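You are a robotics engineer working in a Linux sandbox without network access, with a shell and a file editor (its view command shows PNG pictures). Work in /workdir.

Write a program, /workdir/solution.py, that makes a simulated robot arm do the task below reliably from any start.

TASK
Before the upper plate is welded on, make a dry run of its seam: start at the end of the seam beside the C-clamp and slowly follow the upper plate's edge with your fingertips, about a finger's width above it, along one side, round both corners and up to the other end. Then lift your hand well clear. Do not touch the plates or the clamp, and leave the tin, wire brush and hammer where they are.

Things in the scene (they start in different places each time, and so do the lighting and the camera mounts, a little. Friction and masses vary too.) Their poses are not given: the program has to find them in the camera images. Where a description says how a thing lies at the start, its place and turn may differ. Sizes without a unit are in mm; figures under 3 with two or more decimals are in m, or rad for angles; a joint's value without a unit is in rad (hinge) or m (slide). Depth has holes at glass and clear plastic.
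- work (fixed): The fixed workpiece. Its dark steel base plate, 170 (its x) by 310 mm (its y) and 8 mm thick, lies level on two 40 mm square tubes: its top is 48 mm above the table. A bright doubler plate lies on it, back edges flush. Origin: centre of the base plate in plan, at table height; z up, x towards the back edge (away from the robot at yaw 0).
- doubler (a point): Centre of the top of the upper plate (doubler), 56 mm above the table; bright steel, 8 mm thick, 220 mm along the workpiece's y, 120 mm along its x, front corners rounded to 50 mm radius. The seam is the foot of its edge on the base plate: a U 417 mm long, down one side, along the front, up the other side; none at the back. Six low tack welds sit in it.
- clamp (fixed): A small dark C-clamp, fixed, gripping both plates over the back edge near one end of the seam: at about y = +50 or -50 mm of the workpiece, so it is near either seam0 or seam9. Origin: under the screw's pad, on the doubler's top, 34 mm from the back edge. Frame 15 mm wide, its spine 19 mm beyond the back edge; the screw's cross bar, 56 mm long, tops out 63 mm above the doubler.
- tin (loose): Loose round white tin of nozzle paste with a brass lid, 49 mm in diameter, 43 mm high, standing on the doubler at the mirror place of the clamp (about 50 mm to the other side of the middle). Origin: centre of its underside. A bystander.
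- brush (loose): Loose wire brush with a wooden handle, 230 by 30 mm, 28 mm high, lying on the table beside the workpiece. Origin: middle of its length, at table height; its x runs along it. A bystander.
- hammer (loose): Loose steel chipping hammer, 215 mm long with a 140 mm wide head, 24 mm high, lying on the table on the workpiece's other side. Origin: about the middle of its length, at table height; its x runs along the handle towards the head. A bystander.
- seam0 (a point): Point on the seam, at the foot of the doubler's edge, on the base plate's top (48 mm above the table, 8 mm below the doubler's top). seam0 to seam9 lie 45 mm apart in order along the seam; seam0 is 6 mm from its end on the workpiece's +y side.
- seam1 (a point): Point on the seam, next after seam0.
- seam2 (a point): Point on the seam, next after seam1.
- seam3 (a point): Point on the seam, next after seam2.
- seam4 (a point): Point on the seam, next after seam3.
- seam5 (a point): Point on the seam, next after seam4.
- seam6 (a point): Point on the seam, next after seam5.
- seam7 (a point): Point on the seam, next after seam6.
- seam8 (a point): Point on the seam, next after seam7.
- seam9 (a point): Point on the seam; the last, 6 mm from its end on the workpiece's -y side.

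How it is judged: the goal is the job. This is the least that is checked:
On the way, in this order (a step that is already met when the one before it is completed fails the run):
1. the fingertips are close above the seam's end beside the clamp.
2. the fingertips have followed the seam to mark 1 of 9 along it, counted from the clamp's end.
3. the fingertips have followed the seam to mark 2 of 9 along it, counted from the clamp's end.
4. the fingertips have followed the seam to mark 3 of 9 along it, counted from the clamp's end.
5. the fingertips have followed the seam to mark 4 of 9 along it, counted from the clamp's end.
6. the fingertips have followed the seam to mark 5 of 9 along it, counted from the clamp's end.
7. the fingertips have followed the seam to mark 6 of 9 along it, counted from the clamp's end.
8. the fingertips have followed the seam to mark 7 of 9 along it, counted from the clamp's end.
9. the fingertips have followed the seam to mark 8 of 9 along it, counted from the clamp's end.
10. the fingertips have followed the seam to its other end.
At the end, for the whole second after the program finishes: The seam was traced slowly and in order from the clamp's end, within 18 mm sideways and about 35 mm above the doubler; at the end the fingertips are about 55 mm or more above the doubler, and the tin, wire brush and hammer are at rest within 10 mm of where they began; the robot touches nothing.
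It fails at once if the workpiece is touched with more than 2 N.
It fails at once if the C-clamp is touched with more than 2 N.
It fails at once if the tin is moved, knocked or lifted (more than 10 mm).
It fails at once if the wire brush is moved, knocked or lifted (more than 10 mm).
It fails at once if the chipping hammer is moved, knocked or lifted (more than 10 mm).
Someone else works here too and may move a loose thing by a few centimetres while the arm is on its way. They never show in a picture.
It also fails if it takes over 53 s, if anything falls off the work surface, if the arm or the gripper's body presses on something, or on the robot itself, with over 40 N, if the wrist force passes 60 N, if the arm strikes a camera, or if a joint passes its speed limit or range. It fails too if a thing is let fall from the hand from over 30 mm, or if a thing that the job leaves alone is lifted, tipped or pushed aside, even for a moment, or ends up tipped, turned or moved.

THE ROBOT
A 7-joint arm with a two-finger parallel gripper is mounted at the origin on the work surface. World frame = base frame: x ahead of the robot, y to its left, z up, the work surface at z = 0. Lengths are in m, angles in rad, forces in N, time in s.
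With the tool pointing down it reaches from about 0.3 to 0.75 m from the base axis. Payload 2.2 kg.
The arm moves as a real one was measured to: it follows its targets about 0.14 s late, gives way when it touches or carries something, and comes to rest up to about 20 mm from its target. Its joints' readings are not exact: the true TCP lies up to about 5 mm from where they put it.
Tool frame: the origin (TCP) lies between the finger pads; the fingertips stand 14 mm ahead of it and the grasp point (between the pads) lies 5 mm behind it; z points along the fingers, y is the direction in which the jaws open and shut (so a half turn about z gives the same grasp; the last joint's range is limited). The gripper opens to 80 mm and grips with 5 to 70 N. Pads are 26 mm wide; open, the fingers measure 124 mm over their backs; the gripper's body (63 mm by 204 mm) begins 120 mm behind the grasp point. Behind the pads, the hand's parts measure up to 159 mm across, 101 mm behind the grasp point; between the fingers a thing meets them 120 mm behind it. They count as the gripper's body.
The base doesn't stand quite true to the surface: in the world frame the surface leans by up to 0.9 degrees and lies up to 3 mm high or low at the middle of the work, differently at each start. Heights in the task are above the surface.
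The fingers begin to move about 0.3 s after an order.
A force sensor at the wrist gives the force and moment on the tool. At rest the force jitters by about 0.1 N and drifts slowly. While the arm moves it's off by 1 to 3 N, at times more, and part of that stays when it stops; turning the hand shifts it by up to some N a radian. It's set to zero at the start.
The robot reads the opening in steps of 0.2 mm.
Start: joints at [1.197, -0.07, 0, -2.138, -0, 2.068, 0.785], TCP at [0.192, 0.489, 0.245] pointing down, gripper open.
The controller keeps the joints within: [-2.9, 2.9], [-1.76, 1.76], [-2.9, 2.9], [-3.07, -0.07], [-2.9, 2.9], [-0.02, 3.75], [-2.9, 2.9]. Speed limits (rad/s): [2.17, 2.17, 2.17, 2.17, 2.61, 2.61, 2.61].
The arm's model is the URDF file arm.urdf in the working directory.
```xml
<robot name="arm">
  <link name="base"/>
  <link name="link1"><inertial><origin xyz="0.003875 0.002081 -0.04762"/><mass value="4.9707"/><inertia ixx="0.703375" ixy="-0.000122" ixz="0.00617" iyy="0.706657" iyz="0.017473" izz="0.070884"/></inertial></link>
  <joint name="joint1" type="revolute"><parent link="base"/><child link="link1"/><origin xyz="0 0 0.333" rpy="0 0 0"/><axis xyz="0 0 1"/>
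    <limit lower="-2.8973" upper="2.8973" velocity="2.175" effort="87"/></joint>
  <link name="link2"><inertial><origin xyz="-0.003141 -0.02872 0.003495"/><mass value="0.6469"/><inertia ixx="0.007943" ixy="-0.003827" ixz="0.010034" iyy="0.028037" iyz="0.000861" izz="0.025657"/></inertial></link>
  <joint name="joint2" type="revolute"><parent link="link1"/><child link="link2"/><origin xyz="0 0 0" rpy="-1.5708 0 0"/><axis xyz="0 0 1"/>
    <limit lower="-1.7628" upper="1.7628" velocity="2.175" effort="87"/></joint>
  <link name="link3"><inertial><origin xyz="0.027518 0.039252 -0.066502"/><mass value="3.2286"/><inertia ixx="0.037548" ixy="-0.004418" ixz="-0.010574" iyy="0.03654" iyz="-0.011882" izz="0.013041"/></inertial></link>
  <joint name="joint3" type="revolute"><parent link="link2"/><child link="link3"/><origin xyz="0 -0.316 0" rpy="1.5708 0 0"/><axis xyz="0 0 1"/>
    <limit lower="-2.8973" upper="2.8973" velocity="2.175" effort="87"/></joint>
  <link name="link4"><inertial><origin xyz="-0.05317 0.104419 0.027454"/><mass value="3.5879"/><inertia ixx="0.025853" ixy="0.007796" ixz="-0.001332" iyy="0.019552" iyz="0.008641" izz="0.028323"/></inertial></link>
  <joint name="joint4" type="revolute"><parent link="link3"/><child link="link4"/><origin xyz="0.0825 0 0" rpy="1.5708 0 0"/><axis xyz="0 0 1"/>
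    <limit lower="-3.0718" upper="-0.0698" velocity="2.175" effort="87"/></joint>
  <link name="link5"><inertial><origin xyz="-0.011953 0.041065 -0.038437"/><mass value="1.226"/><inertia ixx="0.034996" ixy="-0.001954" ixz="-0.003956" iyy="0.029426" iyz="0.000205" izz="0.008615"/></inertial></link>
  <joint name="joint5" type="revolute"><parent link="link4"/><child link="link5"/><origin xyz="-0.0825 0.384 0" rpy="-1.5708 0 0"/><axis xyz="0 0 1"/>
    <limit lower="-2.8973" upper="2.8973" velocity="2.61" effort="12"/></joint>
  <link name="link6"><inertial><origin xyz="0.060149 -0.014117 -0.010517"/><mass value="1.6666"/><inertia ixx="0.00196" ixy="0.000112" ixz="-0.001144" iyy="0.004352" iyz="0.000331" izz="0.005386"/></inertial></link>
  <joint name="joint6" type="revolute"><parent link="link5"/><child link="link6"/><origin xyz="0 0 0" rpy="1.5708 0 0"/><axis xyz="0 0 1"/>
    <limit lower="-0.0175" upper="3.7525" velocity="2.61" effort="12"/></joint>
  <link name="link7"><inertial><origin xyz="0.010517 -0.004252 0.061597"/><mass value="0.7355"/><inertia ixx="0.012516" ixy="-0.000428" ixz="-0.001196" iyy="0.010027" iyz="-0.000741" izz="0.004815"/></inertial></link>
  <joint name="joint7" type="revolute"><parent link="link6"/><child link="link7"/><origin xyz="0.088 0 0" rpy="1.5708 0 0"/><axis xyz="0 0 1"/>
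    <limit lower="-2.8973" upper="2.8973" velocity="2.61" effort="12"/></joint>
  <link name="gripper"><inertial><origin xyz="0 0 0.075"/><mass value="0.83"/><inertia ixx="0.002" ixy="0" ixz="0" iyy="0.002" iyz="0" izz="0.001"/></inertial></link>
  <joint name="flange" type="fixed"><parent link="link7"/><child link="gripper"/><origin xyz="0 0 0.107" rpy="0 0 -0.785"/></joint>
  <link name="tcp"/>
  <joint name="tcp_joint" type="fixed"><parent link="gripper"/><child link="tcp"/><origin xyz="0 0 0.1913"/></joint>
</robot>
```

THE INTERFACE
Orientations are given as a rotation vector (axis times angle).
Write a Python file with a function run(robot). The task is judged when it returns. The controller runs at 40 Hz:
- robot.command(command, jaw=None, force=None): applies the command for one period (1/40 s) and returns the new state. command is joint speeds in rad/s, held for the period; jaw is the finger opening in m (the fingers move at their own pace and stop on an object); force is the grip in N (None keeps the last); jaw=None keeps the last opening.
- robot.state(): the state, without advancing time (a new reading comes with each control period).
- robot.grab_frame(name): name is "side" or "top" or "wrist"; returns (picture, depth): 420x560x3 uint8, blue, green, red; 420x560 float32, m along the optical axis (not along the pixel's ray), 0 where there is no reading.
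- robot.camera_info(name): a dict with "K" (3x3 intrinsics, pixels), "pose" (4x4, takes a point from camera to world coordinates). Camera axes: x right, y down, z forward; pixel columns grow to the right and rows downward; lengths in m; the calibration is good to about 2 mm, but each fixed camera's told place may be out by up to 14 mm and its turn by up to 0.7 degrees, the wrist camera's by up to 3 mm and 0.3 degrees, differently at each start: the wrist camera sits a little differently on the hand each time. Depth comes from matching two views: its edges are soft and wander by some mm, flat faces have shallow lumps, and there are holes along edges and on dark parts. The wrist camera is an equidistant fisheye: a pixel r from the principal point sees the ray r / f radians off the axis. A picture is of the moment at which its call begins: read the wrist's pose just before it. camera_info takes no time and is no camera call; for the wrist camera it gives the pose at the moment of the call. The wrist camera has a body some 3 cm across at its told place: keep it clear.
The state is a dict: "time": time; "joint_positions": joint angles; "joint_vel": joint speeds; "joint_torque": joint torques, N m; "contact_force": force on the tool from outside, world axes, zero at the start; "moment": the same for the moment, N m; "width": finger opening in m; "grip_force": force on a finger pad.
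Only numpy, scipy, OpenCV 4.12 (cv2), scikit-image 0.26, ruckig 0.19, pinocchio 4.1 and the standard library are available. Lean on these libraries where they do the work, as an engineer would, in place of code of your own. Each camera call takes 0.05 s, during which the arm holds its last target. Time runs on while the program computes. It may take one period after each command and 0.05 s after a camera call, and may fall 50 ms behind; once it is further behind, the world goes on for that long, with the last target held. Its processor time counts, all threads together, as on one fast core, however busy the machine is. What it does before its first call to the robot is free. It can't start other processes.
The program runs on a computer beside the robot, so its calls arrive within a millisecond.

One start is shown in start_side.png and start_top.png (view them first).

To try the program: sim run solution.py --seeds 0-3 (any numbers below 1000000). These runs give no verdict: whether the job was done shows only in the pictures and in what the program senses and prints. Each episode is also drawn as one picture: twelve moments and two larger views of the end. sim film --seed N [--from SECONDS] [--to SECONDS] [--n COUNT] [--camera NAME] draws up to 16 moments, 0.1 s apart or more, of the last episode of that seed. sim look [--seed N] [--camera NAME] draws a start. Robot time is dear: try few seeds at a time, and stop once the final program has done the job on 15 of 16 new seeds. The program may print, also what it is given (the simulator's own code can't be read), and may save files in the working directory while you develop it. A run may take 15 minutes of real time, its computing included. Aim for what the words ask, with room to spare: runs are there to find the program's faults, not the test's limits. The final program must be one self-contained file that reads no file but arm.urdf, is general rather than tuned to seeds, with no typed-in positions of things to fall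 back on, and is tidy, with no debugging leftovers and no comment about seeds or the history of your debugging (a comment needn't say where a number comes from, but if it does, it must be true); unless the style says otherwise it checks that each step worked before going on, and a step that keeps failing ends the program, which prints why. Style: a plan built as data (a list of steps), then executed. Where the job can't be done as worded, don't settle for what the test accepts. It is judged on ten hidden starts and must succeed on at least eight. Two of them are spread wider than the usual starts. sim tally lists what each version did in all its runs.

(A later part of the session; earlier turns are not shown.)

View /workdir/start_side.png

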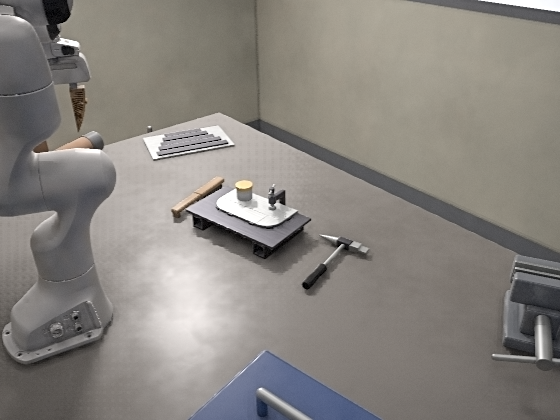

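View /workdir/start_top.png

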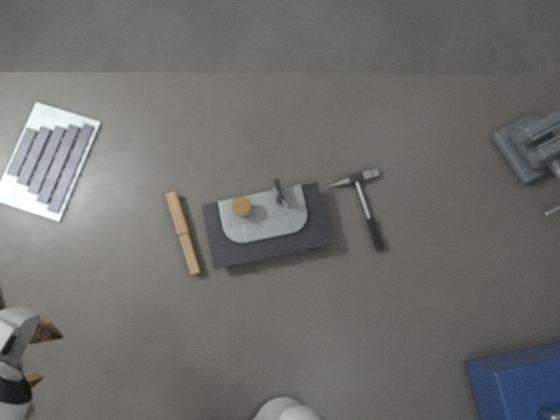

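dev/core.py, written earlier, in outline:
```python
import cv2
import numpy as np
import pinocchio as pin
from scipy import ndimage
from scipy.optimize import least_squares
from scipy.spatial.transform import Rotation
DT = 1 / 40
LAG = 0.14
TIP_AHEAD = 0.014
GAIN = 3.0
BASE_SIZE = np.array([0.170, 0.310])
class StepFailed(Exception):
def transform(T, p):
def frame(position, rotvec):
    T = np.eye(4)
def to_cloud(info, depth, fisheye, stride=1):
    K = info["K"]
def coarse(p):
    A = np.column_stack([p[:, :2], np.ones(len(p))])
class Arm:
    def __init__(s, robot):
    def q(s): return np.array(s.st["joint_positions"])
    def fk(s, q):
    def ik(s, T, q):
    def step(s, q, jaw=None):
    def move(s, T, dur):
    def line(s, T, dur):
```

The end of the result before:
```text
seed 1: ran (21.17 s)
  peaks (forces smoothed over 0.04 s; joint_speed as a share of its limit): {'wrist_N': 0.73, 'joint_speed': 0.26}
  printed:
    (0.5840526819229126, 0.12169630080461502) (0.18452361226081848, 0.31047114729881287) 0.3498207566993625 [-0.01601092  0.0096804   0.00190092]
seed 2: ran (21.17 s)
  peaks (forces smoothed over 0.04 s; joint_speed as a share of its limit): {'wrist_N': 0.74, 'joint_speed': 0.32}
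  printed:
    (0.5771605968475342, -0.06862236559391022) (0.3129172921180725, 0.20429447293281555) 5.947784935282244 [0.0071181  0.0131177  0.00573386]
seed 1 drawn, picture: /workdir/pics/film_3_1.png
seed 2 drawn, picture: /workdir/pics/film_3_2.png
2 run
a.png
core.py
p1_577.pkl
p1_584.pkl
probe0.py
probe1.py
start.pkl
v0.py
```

```bash
cd /workdir; cat > dev/v1.py <<'E'
import pickle,glob,sys
sys.path.insert(0,"dev")
from core import *
np.set_printoptions(precision=1,suppress=True,linewidth=150)
for j,f in enumerate(sorted(glob.glob("dev/p1_*.pkl"))):
    W,fr,log=pickle.load(open(f,"rb")); rows=[]
    for n,i,im,dep,T in [fr[0],fr[1],fr[3],fr[4]]:
        p=transform(np.linalg.inv(W),to_cloud(i,dep,n=="wrist"))
        col=cv2.applyColorMap(np.clip((p[:,2:]+.06)/.13*255,0,255).astype(np.uint8),cv2.COLORMAP_TURBO)[:,0]
        c=np.zeros_like(im);c[dep>0]=col
        o=np.zeros_like(im);s=np.argsort(p[:,2]);u=(280-p[s,1]*1400).astype(int);v=(210-p[s,0]*1400).astype(int);k=(u>=0)&(u<560)&(v>=0)&(v<420);o[v[k],u[k]]=col[s][k]
        rows.append(np.hstack([im,c,o if n=="wrist" else cv2.dilate(o,np.ones((3,3)))]))
        if n=="wrist":print((np.linalg.inv(T)@i["pose"])[:3,3]*1000)
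    cv2.imwrite(f"dev/a{j}.png",np.vstack(rows))
    for k in range(6,len(log),12): print(round(log[k][0],2),(log[k][5]-log[k-5][4])[:3,3]*1000,(log[k][2]-log[k-5][1])*1000,log[k][6],round(log[k][7],4))
E
python dev/v1.py
```

View /workdir/dev/a0.png

View /workdir/dev/a1.png

```text
[  80.5  -12.1 -185.8]
[  80.5  -12.1 -185.8]
[  80.5  -12.1 -185.8]
0.23 [-0.  0.  0.] [ 0. -0.  0.  0.  0. -0. -0.] [-0.2  0.  -0.1] 0.0805
0.53 [-1.8  0.7  0.4] [ 4.  -0.4 -0.3  0.6  0.  -1.  -2.1] [-0.6 -0.1  0.1] 0.0672
0.82 [-0.6 -1.1  0.9] [  2.5  -2.   -2.3   0.8   0.   -5.7 -11.5] [-0.   0.3  0.7] 0.0373
1.12 [-0.2 -2.   1.1] [  1.4  -1.7  -3.2   2.1   0.   -9.3 -10.3] [-0.5  0.1  0.4] 0.0074
1.43 [ 0.7 -0.1 -0.4] [ 2.2  3.1 -3.4  3.1  0.  -2.1 -5.6] [-0.4 -1.  -1.3] 0.0005
1.73 [ 1.5 -0.2 -0.5] [ 1.2  4.2 -3.5  3.8  0.  -0.3 -4.7] [-0.2 -1.2 -0.8] 0.0005
2.02 [ 1.1 -0.7 -0. ] [ 1.2  1.9 -3.5  2.2  0.  -0.5 -3.4] [-1.3  0.4 -0.3] 0.0005
2.33 [ 0.3 -0.8 -0.1] [ 1.8  0.4 -3.5  0.4  0.  -0.2 -1.5] [-0.8 -0.8 -0.7] 0.0005
2.62 [-0.2 -0.7 -0.1] [ 2.1 -0.4 -3.5 -0.7  0.  -0.1  0.5] [-1.6 -1.6  0.2] 0.0005
2.92 [-0.5 -0.3  0. ] [ 2.2 -1.3 -2.9 -1.4  0.  -0.1  2.5] [-2.3 -0.5 -0.2] 0.0005
3.23 [-0.4  0.6  0.1] [-0.2 -1.3  1.4 -1.4  0.   0.   4.7] [-1.9 -1.7 -0. ] 0.0005
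3.52 [-0.1  1.1  0. ] [-0.5 -0.7  2.6 -0.8  0.   0.2  5.4] [-1.9 -1.1 -0.2] 0.0005
3.83 [-0.1  1.2 -0. ] [-0.3 -0.6  2.7 -0.8  0.   0.3  5.3] [-1.9 -0.9  0.2] 0.0005
4.12 [-0.1  1.  -0. ] [-0.8 -0.6  2.7 -0.8  0.   0.4  5.3] [-2.  -1.1  0.3] 0.0005
4.42 [-0.1  0.6 -0.1] [-1.6 -0.4  2.7 -0.8  0.   0.4  5.3] [-2.1 -0.9  0.5] 0.0005
4.72 [-0.1  0.6 -0.1] [-1.6 -0.4  2.7 -0.8  0.   0.4  5.3] [-1.7 -0.9  0.4] 0.0005
5.03 [-0.1  0.6 -0.1] [-1.6 -0.4  2.7 -0.8  0.   0.4  5.3] [-1.6 -1.1  0.4] 0.0005
5.42 [-1.   0.3 -0.4] [-2.3 -3.   2.7 -4.8  0.   2.6  4.7] [-2.  -0.6  0.3] 0.0005
5.72 [-6.4 -3.7 -0.4] [-11.  -24.1   3.1 -33.    0.   18.2  -4.7] [-2.3 -1.3  0.5] 0.0005
6.03 [-3.2 -2.9  0.5] [ -8.6 -22.9   3.2 -33.2   0.   27.5 -19.3] [-2.3 -0.7  0.8] 0.0005
6.33 [-1.4  1.7 -3.2] [ -0.7  -1.9   3.2 -11.4   0.   10.5  -5.8] [-1.9 -0.4 -0. ] 0.0005
6.62 [ 0.9  1.5 -5. ] [-0.9 12.2  3.2  6.8  0.  -0.1  0.1] [-1.9 -1.4 -0. ] 0.0005
6.92 [ 3.1  1.1 -2.6] [-1.6 15.9  3.2 18.9  0.  -6.5  0.9] [-1.4 -0.5  0.5] 0.0005
7.22 [ 3.9  0.8 -0.3] [-2.  14.   3.2 21.6  0.  -8.2  0.6] [-2.2 -0.7  0.1] 0.0005
7.53 [ 3.9  0.8 -0.3] [-2.  14.   3.1 21.6  0.  -8.2  0.6] [-2.  -0.7  0.3] 0.0005
7.83 [ 3.9  0.1 -0.3] [-2.  14.   2.2 21.6  0.  -8.2  0.6] [-2.3 -0.7 -0.1] 0.0005
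8.18 [ 2.7 -0.1 -1.6] [-1.4 14.   1.2 18.6  0.  -8.2  0.6] [-2.1 -1.  -0. ] 0.0005
8.47 [ 0.7 -0.2 -1.6] [ -0.7  13.2   0.3  18.8   0.  -15.4  -1.1] [-1.3 -1.3  0.1] 0.0005
8.78 [-1.3  0.   1.1] [  0.1   0.8  -0.    5.6   0.  -11.1  -0.5] [-1.9 -1.1  0.1] 0.0005
9.07 [-1.3 -0.2 -0.1] [-0.2 -2.7 -0.1 -4.   0.  -0.4 -0.2] [-2.3 -0.9  0.2] 0.0005
9.38 [-0.5 -0.2 -0.6] [-0.2 -0.4 -0.1 -2.3  0.   1.3 -0.1] [-2.  -0.9  0.1] 0.0005
9.68 [-0.1 -0.1 -0.1] [-0.1  0.1 -0.1 -0.1  0.   0.   0. ] [-2.  -0.5  0.2] 0.0005
9.97 [-0.1 -0.1 -0.1] [-0.1 -0.  -0.1 -0.3  0.  -0.  -0. ] [-1.6 -1.3  0.1] 0.0005
10.28 [-0.2 -0.1 -0.2] [-0.1 -0.  -0.1 -0.6  0.   0.2 -0. ] [-1.8 -0.9 -0.3] 0.0005
10.57 [-0.2 -0.1 -0.2] [-0.1 -0.1 -0.1 -0.6  0.   0.1 -0. ] [-1.7 -0.8 -0.2] 0.0005
10.88 [-0.2 -0.1 -0.2] [-0.1 -0.1 -0.1 -0.5  0.   0.1 -0. ] [-2.3 -1.   0.1] 0.0005
11.18 [-0.2 -0.1 -0.2] [-0.1 -0.  -0.1 -0.5  0.   0.1 -0. ] [-2.  -0.7  0.1] 0.0005
11.47 [-0.2 -0.1 -0.2] [-0.  -0.  -0.1 -0.5  0.   0.1 -0.2] [-2.2 -1.   0.3] 0.0005
11.78 [-0.2  0.4 -0.2] [ 3.8 -0.  -3.  -0.5  0.   0.1  3.7] [-1.8 -0.6  0.3] 0.0005
12.07 [-0.2  1.  -0.2] [ 7.7  0.  -5.8 -0.4  0.   0.1  7.6] [-1.8 -0.8 -0.3] 0.0005
12.38 [-0.2  1.8 -0.2] [10.9  0.  -7.7 -0.4  0.   0.1 11.6] [-1.9 -0.5 -0.1] 0.0005
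12.68 [-0.2 -0.1 -0.2] [ 7.8  0.  -7.7 -0.4  0.   0.1 12.4] [-2.1 -0.8  0.3] 0.0005
12.97 [-0.1 -1.3 -0.2] [ 5.7  0.1 -7.7 -0.3  0.   0.1  2.8] [-2.1 -0.8  0.1] 0.0005
13.28 [-0.1 -0.8 -0.2] [ 5.2  0.1 -6.2 -0.4  0.   0.1 -0.5] [-1.9 -0.3  0.4] 0.0005
13.57 [-0.1 -0.  -0.2] [ 1.2  0.  -1.1 -0.4  0.   0.1 -0.3] [-2.1 -0.9 -0.2] 0.0005
13.88 [-0.1  0.  -0.2] [-0.2  0.1  0.2 -0.3  0.   0.1 -0.2] [-2.  -0.7 -0.2] 0.0005
14.18 [-0.1  0.1 -0.2] [-0.   0.1  0.2 -0.3  0.   0.1  0. ] [-1.8 -0.7  0.2] 0.0005
14.47 [-0.1  0.1 -0.2] [-0.   0.1  0.2 -0.3  0.   0.1  0.1] [-1.9 -0.9 -0. ] 0.0005
14.78 [-0.1  0.1 -0.2] [-0.1  0.1  0.2 -0.3  0.   0.1  0.1] [-2.2 -0.6  0.3] 0.0005
15.07 [-0.7  0.4  0. ] [ 0.5 -2.2  0.2 -2.8  0.   0.7  0.4] [-2.1 -0.6  0.1] 0.0005
15.38 [-0.4 -0.2 -0. ] [-0.5 -1.2  0.2 -1.8  0.   0.7 -0.2] [-2.1 -0.3  0.1] 0.0005
15.68 [ 0.1  0.  -0.3] [-0.2  0.9  0.2  0.4  0.   0.2  0. ] [-1.7 -0.4  0. ] 0.0005
15.97 [ 0.1  0.1 -0. ] [ 0.   0.4  0.2  0.4  0.  -0.1  0.1] [-1.8 -0.8  0. ] 0.0005
16.27 [-0.1  0.   0. ] [-0.1 -0.3  0.2 -0.3  0.   0.   0. ] [-2.  -1.2 -0. ] 0.0005
16.57 [-0.1  0.1 -0.1] [-0.1 -0.   0.2 -0.3  0.   0.1  0.1] [-1.9 -0.8  0.2] 0.0005
16.88 [-0.   0.1 -0.1] [-0.1  0.1  0.2 -0.   0.   0.1  0.1] [-2.3 -1.   0.3] 0.0005
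17.18 [-0.   0.1 -0. ] [-0.1  0.   0.2 -0.1  0.   0.   0.1] [-2.3 -1.  -0.1] 0.0005
17.48 [-0.   0.1 -0. ] [-0.1 -0.   0.2 -0.1  0.   0.1  0.1] [-1.8 -1.1 -0.4] 0.0005
17.77 [-0.   0.1 -0.1] [-0.1  0.   0.2 -0.1  0.   0.1  0.1] [-2.1 -1.  -0.1] 0.0005
18.07 [-0.   0.1 -0. ] [-0.1  0.   0.2 -0.1  0.   0.1  0.1] [-1.8 -0.6  0.3] 0.0005
18.38 [-0.   0.1 -0. ] [-0.1  0.   0.2 -0.1  0.   0.1  0.1] [-1.9 -0.7  0.1] 0.0005
18.68 [-0.   0.1 -0. ] [-0.1  0.   0.2 -0.1  0.   0.1  0.1] [-1.9 -1.1  0.2] 0.0005
18.98 [-0.   0.1 -0. ] [-0.1  0.   0.2 -0.1  0.   0.1  0.1] [-1.9 -0.3 -0.3] 0.0005
19.27 [-0.   0.1 -0. ] [-0.1  0.   0.2 -0.1  0.   0.1  0.1] [-2.  -1.1 -0. ] 0.0005
19.68 [-0.2 -0.3  0. ] [-1.  -0.7  0.3 -0.7  0.   0.2 -0.4] [-2.1 -0.8 -0.1] 0.0005
[  80.5  -12.1 -185.8]
[  80.5  -12.1 -185.8]
[  80.5  -12.1 -185.8]
0.23 [-0.  0.  0.] [ 0. -0. -0.  0. -0. -0.  0.] [-0.1 -0.1 -0.2] 0.0805
0.53 [-1.9  0.6  0.5] [ 3.9 -0.9 -0.1  0.3  0.  -1.3  1.4] [-0.3  0.6  0.3] 0.0672
0.82 [-1.8 -1.3  1.4] [ 3.1 -4.  -1.1 -0.2 -0.  -7.1  7.8] [-0.7  0.1 -0.1] 0.0373
1.12 [-0.8 -1.4  0.8] [ 1.6 -1.5 -1.7  1.6  0.  -7.9  4.7] [-1.   0.1 -0.2] 0.0074
1.43 [ 0.7 -0.1 -0.6] [ 0.9  3.1 -2.2  2.6  0.  -1.3 -1.7] [ 0.6  0.6 -0.6] 0.0005
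1.73 [ 1.1 -0.1 -0.3] [ 0.7  2.7 -2.4  2.6  0.  -0.3 -3.2] [-2.1 -0.5 -0.1] 0.0005
2.02 [ 0.9 -0.5  0. ] [ 0.7  1.2 -2.4  1.4  0.  -0.2 -2.4] [-1.9 -0.7 -0.4] 0.0005
2.33 [ 0.5 -0.6 -0.2] [ 0.9  1.  -2.4  0.8  0.  -0.1 -1.1] [-1.7 -0.7  0.4] 0.0005
2.62 [ 0.2 -0.6 -0.2] [ 1.3  0.6 -2.4  0.4  0.  -0.2  0.1] [-2.6 -0.5  0.7] 0.0005
2.92 [-0.1 -0.4 -0. ] [ 1.8 -0.2 -2.4 -0.2  0.  -0.2  1.3] [-3.5 -1.1  0.3] 0.0005
3.23 [-0.2 -0.   0. ] [ 2.4 -0.4 -2.4 -0.4  0.  -0.1  2.2] [-2.7 -0.9 -0.5] 0.0005
3.52 [-0.2  0.6  0. ] [ 1.8 -0.2 -0.7 -0.2  0.  -0.1  2.9] [-3.4 -0.8  0.1] 0.0005
3.83 [-0.2  1.1  0.1] [ 1.3 -0.2  0.7 -0.1  0.   0.   2.6] [-3.3 -0.4 -0.4] 0.0005
4.12 [-0.1  0.2  0.1] [-0.4 -0.2  0.8 -0.1  0.   0.   0.4] [-3.6 -0.7 -0.3] 0.0005
4.42 [-0. -0.  0.] [-0.8 -0.2  0.8 -0.1  0.   0.  -0.1] [-3.4 -0.7 -0. ] 0.0005
4.72 [-0. -0. -0.] [-0.8 -0.1  0.7 -0.1  0.   0.1 -0.1] [-3.4 -0.6 -0.2] 0.0005
5.03 [-0. -0. -0.] [-0.8 -0.1  0.7 -0.1  0.   0.1 -0.1] [-3.5 -0.5 -0.2] 0.0005
5.42 [-0.6 -0.7 -0.2] [-2.  -2.1  0.9 -3.3  0.   1.8 -1.2] [-3.4 -0.8 -0.3] 0.0005
5.72 [-5.7 -5.2 -0.9] [-17.  -21.6   9.7 -31.6   0.   15.4 -18.5] [-4.  -1.  -0.3] 0.0005
6.03 [-1.8 -2.2  0.4] [-13.5 -21.1  10.4 -31.8   0.   29.  -17.9] [-3.4 -1.2  0.1] 0.0005
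6.33 [-1.6  3.1 -2.7] [-5.2 -1.2 10.4 -9.7  0.  11.6 -0.6] [-3.6 -0.8 -0.6] 0.0005
6.62 [ 0.2  2.5 -3.7] [-3.4 10.4  6.7  6.7  0.  -0.   1.5] [-2.8 -0.2 -0.2] 0.0005
6.92 [ 2.1  1.8 -1.9] [ 1.4 12.6 -0.1 15.1  0.  -5.3  0.6] [-3.6 -0.1 -0.1] 0.0005
7.22 [ 3.   0.8 -0.4] [ 1.4 10.8 -1.9 16.2  0.  -6.2 -0.1] [-3.4 -1.  -0.1] 0.0005
7.53 [ 3.2  0.3 -0.4] [ 1.4 10.8 -2.7 16.2  0.  -6.2 -0.1] [-3.6 -0.6 -0.1] 0.0005
7.83 [ 3.2  0.3 -0.4] [ 1.4 10.8 -2.7 16.2  0.  -6.2 -0.1] [-3.4 -0.6  0.2] 0.0005
8.18 [ 3.   0.4 -0.5] [ 1.6 10.8 -2.7 15.9  0.  -6.2 -0.1] [-3.5 -0.6  0.3] 0.0005
8.47 [ 2.7  0.4 -2.7] [  1.8  18.5  -2.7  23.3   0.  -13.2  -0.3] [-3.  -0.6 -0.5] 0.0005
8.78 [-0.4 -0.8 -0.1] [  1.9   6.7  -2.7  12.4   0.  -15.8  -0.6] [-3.3 -0.7 -0.2] 0.0005
9.07 [-1.3 -1.2  0.9] [ 1.9 -3.9 -2.7 -3.1  0.  -3.1 -1. ] [-3.5 -0.9 -0. ] 0.0005
9.38 [-0.6 -0.9 -0.7] [ 1.9 -1.5 -2.7 -3.9  0.   1.8 -1. ] [-3.6 -1.3  0. ] 0.0005
9.68 [ 0.1 -0.3 -0.4] [ 1.6  0.6 -2.  -0.1  0.   0.5 -0.3] [-2.9 -0.5 -0.1] 0.0005
9.97 [-0.1  0.1 -0. ] [ 1.3  0.1 -1.   0.1  0.  -0.2  0.2] [-3.4 -0.5 -0.3] 0.0005
10.28 [-0.2 -0.  -0.2] [ 0.9 -0.1 -0.8 -0.6  0.   0.1  0.1] [-3.2 -1.  -0.1] 0.0005
10.57 [-0.2 -0.1 -0.2] [ 0.5 -0.  -0.5 -0.6  0.   0.2  0. ] [-3.4 -0.7 -0.2] 0.0005
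10.88 [-0.1 -0.1 -0.2] [ 0.1 -0.  -0.2 -0.5  0.   0.1 -0. ] [-3.3 -0.5  0. ] 0.0005
11.18 [-0.1 -0.1 -0.2] [-0.2  0.   0.1 -0.5  0.   0.1 -0.1] [-3.4 -0.8  0.1] 0.0005
11.47 [-0.2  0.1 -0.2] [-0.  -0.1  0.3 -0.6  0.   0.1  0.3] [-3.3 -1.  -0.2] 0.0005
11.78 [-1.9  3.6 -0.1] [ 6.5 -1.   0.3 -1.6  0.   0.5  7.2] [-3.3 -0.3 -0.2] 0.0005
12.07 [-0.9  1.8 -0.2] [ 3.   0.1  0.3 -0.4  0.   0.3 14.2] [-3.1 -0.5 -0.4] 0.0005
12.38 [-0.1  0.4 -0.2] [ 0.3  0.5  0.3  0.2  0.   0.  15.3] [-3.5 -0.9 -0.2] 0.0005
12.68 [-0.2  0.4 -0.1] [ 0.4  0.   0.3 -0.2  0.   0.1  4.6] [-3.2 -0.3  0.5] 0.0005
12.97 [-0.2  0.1 -0.1] [-0.2 -0.   0.3 -0.4  0.   0.1 -0. ] [-3.  -0.8  0.1] 0.0005
13.28 [-0.1  0.1 -0.2] [-0.1  0.1  0.3 -0.3  0.   0.1 -0.3] [-3.3 -0.5 -0. ] 0.0005
13.57 [-0.1  0.1 -0.1] [-0.1  0.1  0.3 -0.2  0.   0.1  0. ] [-3.5 -0.7  0.1] 0.0005
13.88 [-0.1  0.1 -0.1] [-0.1  0.1  0.3 -0.2  0.   0.1  0.1] [-3.1 -0.8  0.1] 0.0005
14.18 [-0.1  0.1 -0.1] [-0.1  0.1  0.3 -0.2  0.   0.1  0.1] [-3.1 -0.5  0.5] 0.0005
14.47 [-0.1  0.1 -0.1] [-0.1  0.1  0.3 -0.2  0.   0.1  0.1] [-3.6 -0.2 -0.3] 0.0005
14.78 [-0.1  0.1 -0.1] [-0.1  0.1  0.3 -0.2  0.   0.1  0.1] [-3.  -0.6 -0.3] 0.0005
15.07 [-0.9  0.   0.2] [ 0.2 -2.7  0.3 -3.2  0.   0.7  0.3] [-3.2 -0.6  0.1] 0.0005
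15.38 [-1.  -0.4  0.3] [-0.4 -3.9  0.3 -4.6  0.   1.4 -0.1] [-3.1 -1.1 -0.1] 0.0005
15.68 [-1.4 -0.4  0.3] [-0.3 -5.1  0.3 -6.1  0.   2.   0. ] [-3.6 -0.6 -0. ] 0.0005
15.97 [-1.8 -0.4  0.3] [-0.1 -6.4  0.3 -7.9  0.   2.6  0.1] [-3.4 -0.8  0.1] 0.0005
16.27 [-2.3 -0.5  0.3] [-0.2 -7.8  0.3 -9.9  0.   3.3  0. ] [-3.3 -0.4 -0. ] 0.0005
16.57 [-2.7 -0.6  0.5] [ -0.2  -9.5   0.3 -11.8   0.    4.1   0.1] [-3.2 -0.5 -0.1] 0.0005
16.88 [-1.6 -0.4  2. ] [ -0.1 -11.4   0.1 -10.7   0.    4.7   0. ] [-3.5 -0.6 -0.2] 0.0005
17.18 [-0.8 -0.2  2.2] [  0.  -10.2   0.   -9.    0.    5.4   0. ] [-3.3 -0.3 -0.2] 0.0005
17.48 [ 0.7  0.1 -0.4] [ 0.  -0.4 -0.  -2.6  0.   6.1 -0. ] [-3.3 -0.5  0.1] 0.0005
17.77 [ 1.7  0.3 -0.8] [-0.   2.7 -0.   0.2  0.   6.9 -0.1] [-3.5 -0.6  0.1] 0.0005
18.07 [ 1.2  0.3 -0.1] [ 0.1  0.2 -0.  -1.3  0.   6.1  0. ] [-3.1 -0.3  0.4] 0.0005
18.38 [0.  0.  0.2] [ 0.1 -1.2 -0.  -1.3  0.   1.5  0. ] [-3.3 -0.8  0.4] 0.0005
18.68 [-0. -0. -0.] [ 0.  -0.1 -0.  -0.3  0.   0.2 -0. ] [-3.2 -1.  -0.2] 0.0005
18.98 [ 0.1  0.  -0.1] [ 0.   0.5 -0.   0.3  0.   0.  -0. ] [-3.4 -0.6  0.1] 0.0005
19.27 [0. 0. 0.] [ 0.  -0.  -0.   0.1  0.  -0.1 -0. ] [-3.  -0.8 -0.2] 0.0005
19.68 [ 0.2 -0.5 -0.1] [-0.9  0.7 -0.   0.7  0.  -0.2 -0.5] [-3.5 -0.8  0.1] 0.0005
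```

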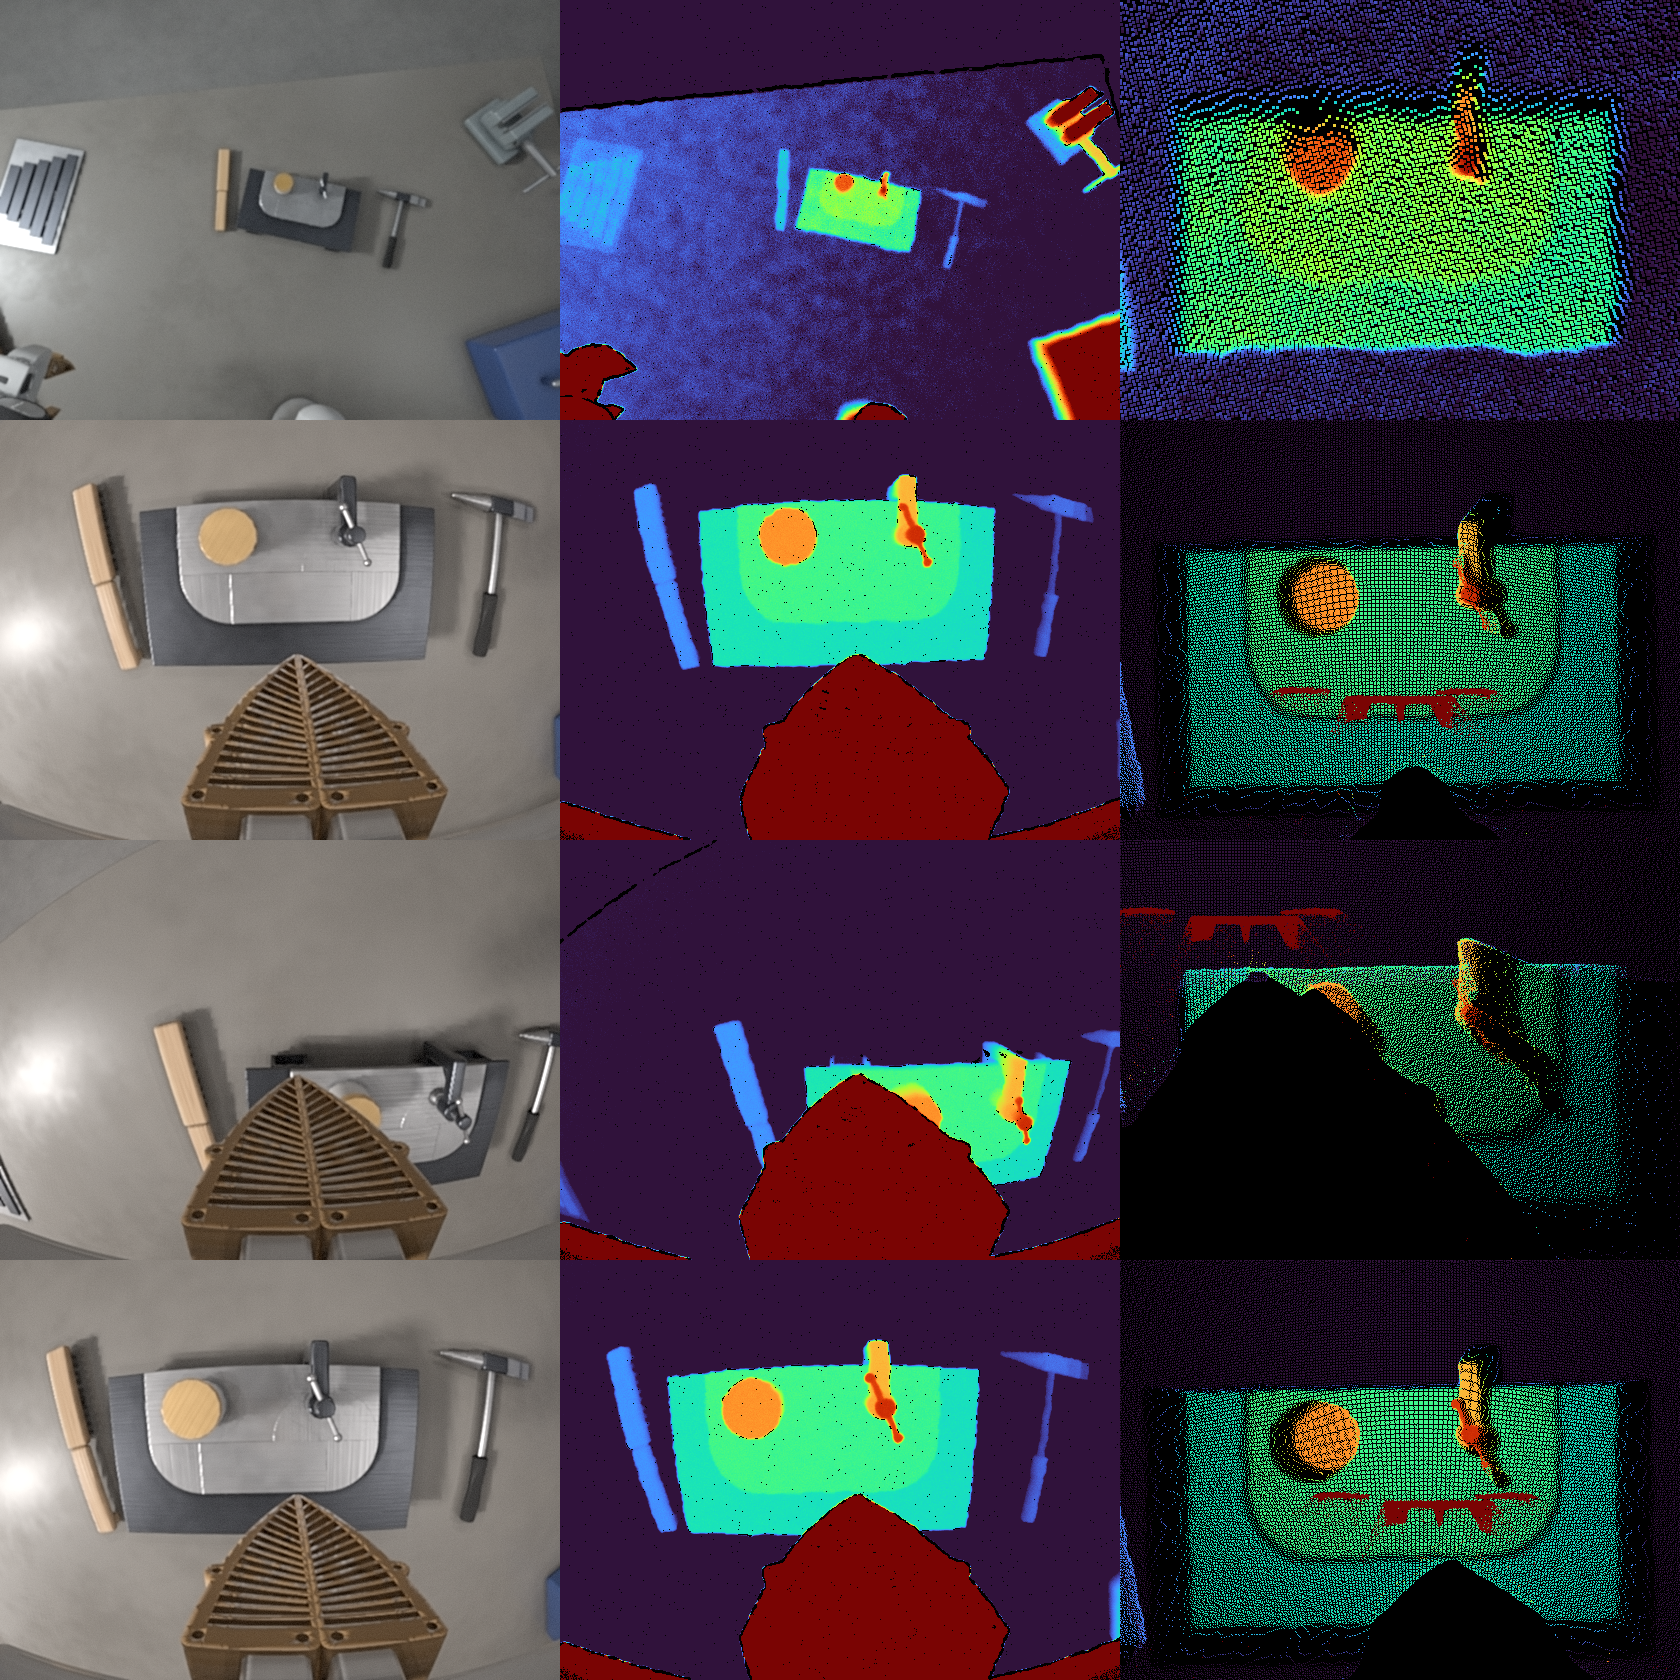

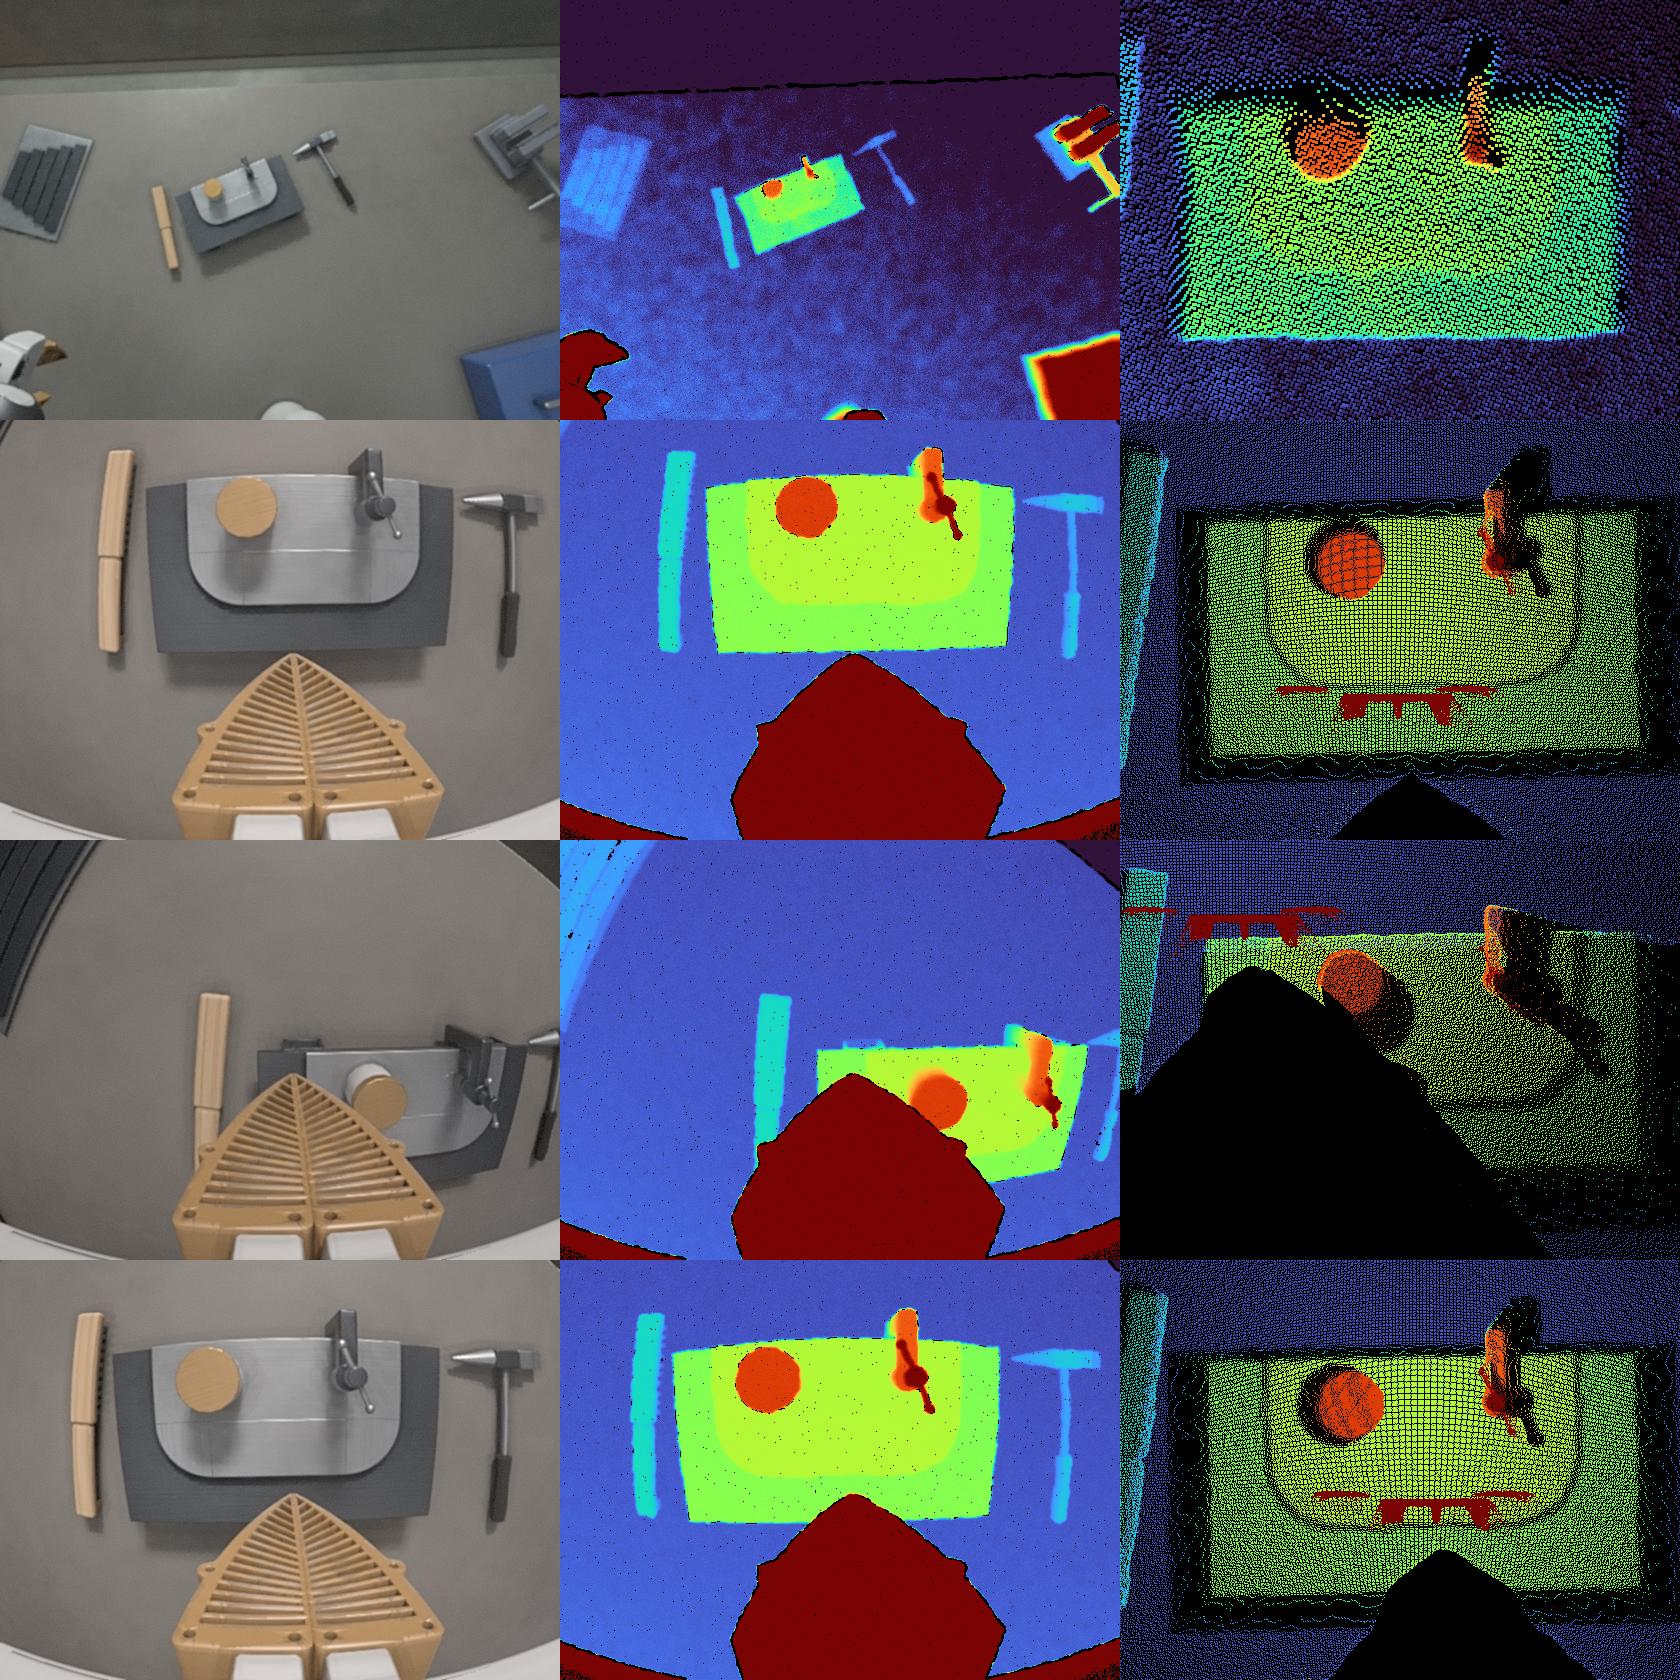

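```bash
cd /workdir; cat > dev/v2.py <<'E'
import pickle,glob,sys
sys.path.insert(0,"dev")
from core import *
np.set_printoptions(precision=1,suppress=True,linewidth=150)
for j,f in enumerate(sorted(glob.glob("dev/p1_*.pkl"))):
    W,fr,log=pickle.load(open(f,"rb"))
    p=np.vstack([transform(np.linalg.inv(T),to_cloud(i,dep,True)) for n,i,im,dep,T in fr[1:5]])*1000
    p=p[(p[:,2]<15)&(abs(p[:,0])<40)]
    for h in list(range(-10,80,5))+list(range(80,150,10)):
        k=(-p[:,2]>=h)&(-p[:,2]<h+5)
        if k.sum()>5: print(h,k.sum(),"x",np.percentile(p[k,0],[2,50,98]),"y",np.percentile(p[k,1],[1,99]))
E
python dev/v2.py
```

View /workdir/pics/film_3_1.png

```text
-10 40 x [-13.9   5.8   8.7] y [-34.2  18.7]
-5 51 x [-34.7   5.7  10.2] y [-49.2  32.5]
0 106 x [-8.  10.2 11.7] y [-25.6  32.1]
5 395 x [-3.7 10.4 11.9] y [-21.8  30. ]
10 333 x [-8.  10.8 12.1] y [-32.4  34.5]
15 759 x [-2.8 10.4 11.9] y [-23.2  34.4]
20 808 x [ 4.  10.7 12.1] y [-19.8  29.7]
25 917 x [ 4.  10.6 12. ] y [-21.5  28.3]
30 1322 x [ 7.7 10.6 12.1] y [-21.4  23.4]
35 1362 x [ 4.9 10.7 12.2] y [-26.9  29.3]
40 1621 x [ 4.4 10.7 12.1] y [-30.2  26. ]
45 1923 x [ 7.  10.8 12.3] y [-26.6  31.1]
50 2247 x [ 8.6 11.  12.3] y [-26.6  30. ]
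55 2541 x [ 8.3 11.  12.3] y [-30.6  31.1]
60 2905 x [ 8.2 11.1 12.3] y [-31.8  34. ]
65 3719 x [ 8.8 11.1 12.4] y [-32.   31.2]
70 4067 x [ 8.6 11.1 12.3] y [-32.8  34.7]
75 4514 x [ 8.9 11.1 12.3] y [-36.9  38.2]
80 5593 x [ 9.3 11.2 12.4] y [-38.6  38.7]
90 6784 x [ 9.  11.2 12.4] y [-36.3  36.5]
100 8503 x [ 8.8 11.3 12.5] y [-37.   38.1]
110 9799 x [ 9.  11.3 12.6] y [-39.5  39.9]
120 28489 x [-6.   9.4 12.6] y [-37.7  37.8]
130 5002 x [ 2.9  9.4 10.7] y [-84.4  63.4]
140 7229 x [14.1 16.2 17.7] y [-88.9  68. ]
-10 41 x [-32.5   5.2   9.2] y [-25.5  59. ]
-5 52 x [-7.9  8.5 10.8] y [-24.  32.]
0 73 x [-18.3   9.5  12.5] y [-27.1  54.4]
5 338 x [-5.3 11.8 13.1] y [-28.5  30.2]
10 362 x [-2.2 12.1 13.3] y [-27.8  26.1]
15 714 x [ 5.3 11.9 13.3] y [-17.6  23.2]
20 754 x [ 0.  11.9 13.2] y [-25.6  31.4]
25 925 x [ 2.8 11.7 13.2] y [-24.8  31.9]
30 1220 x [ 6.3 11.8 13.3] y [-24.4  28.8]
35 1339 x [ 2.4 12.  13.5] y [-27.   31.7]
40 1722 x [ 7.3 11.9 13.4] y [-29.1  30.6]
45 1783 x [ 8.  12.  13.3] y [-29.6  29.8]
50 2312 x [ 9.2 12.1 13.5] y [-31.5  27.3]
55 2484 x [ 8.3 12.2 13.4] y [-33.6  29.5]
60 2961 x [ 7.1 12.2 13.5] y [-35.6  33.2]
65 3436 x [ 8.1 12.4 13.6] y [-37.5  31.9]
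70 3834 x [10.3 12.5 13.6] y [-36.1  30.6]
75 4531 x [10.3 12.5 13.6] y [-40.4  34.6]
80 5945 x [10.5 12.4 13.6] y [-40.5  37.1]
90 6823 x [10.2 12.5 13.7] y [-38.1  34.4]
100 7733 x [10.  12.5 13.8] y [-39.1  36.2]
110 10805 x [10.1 12.4 13.8] y [-40.9  36.8]
120 29262 x [-4.6 11.2 13.9] y [-39.9  35.9]
130 6302 x [ 3.6 10.7 12. ] y [-76.4  50.8]
140 5317 x [14.1 17.3 18.6] y [-88.   67.5]
```

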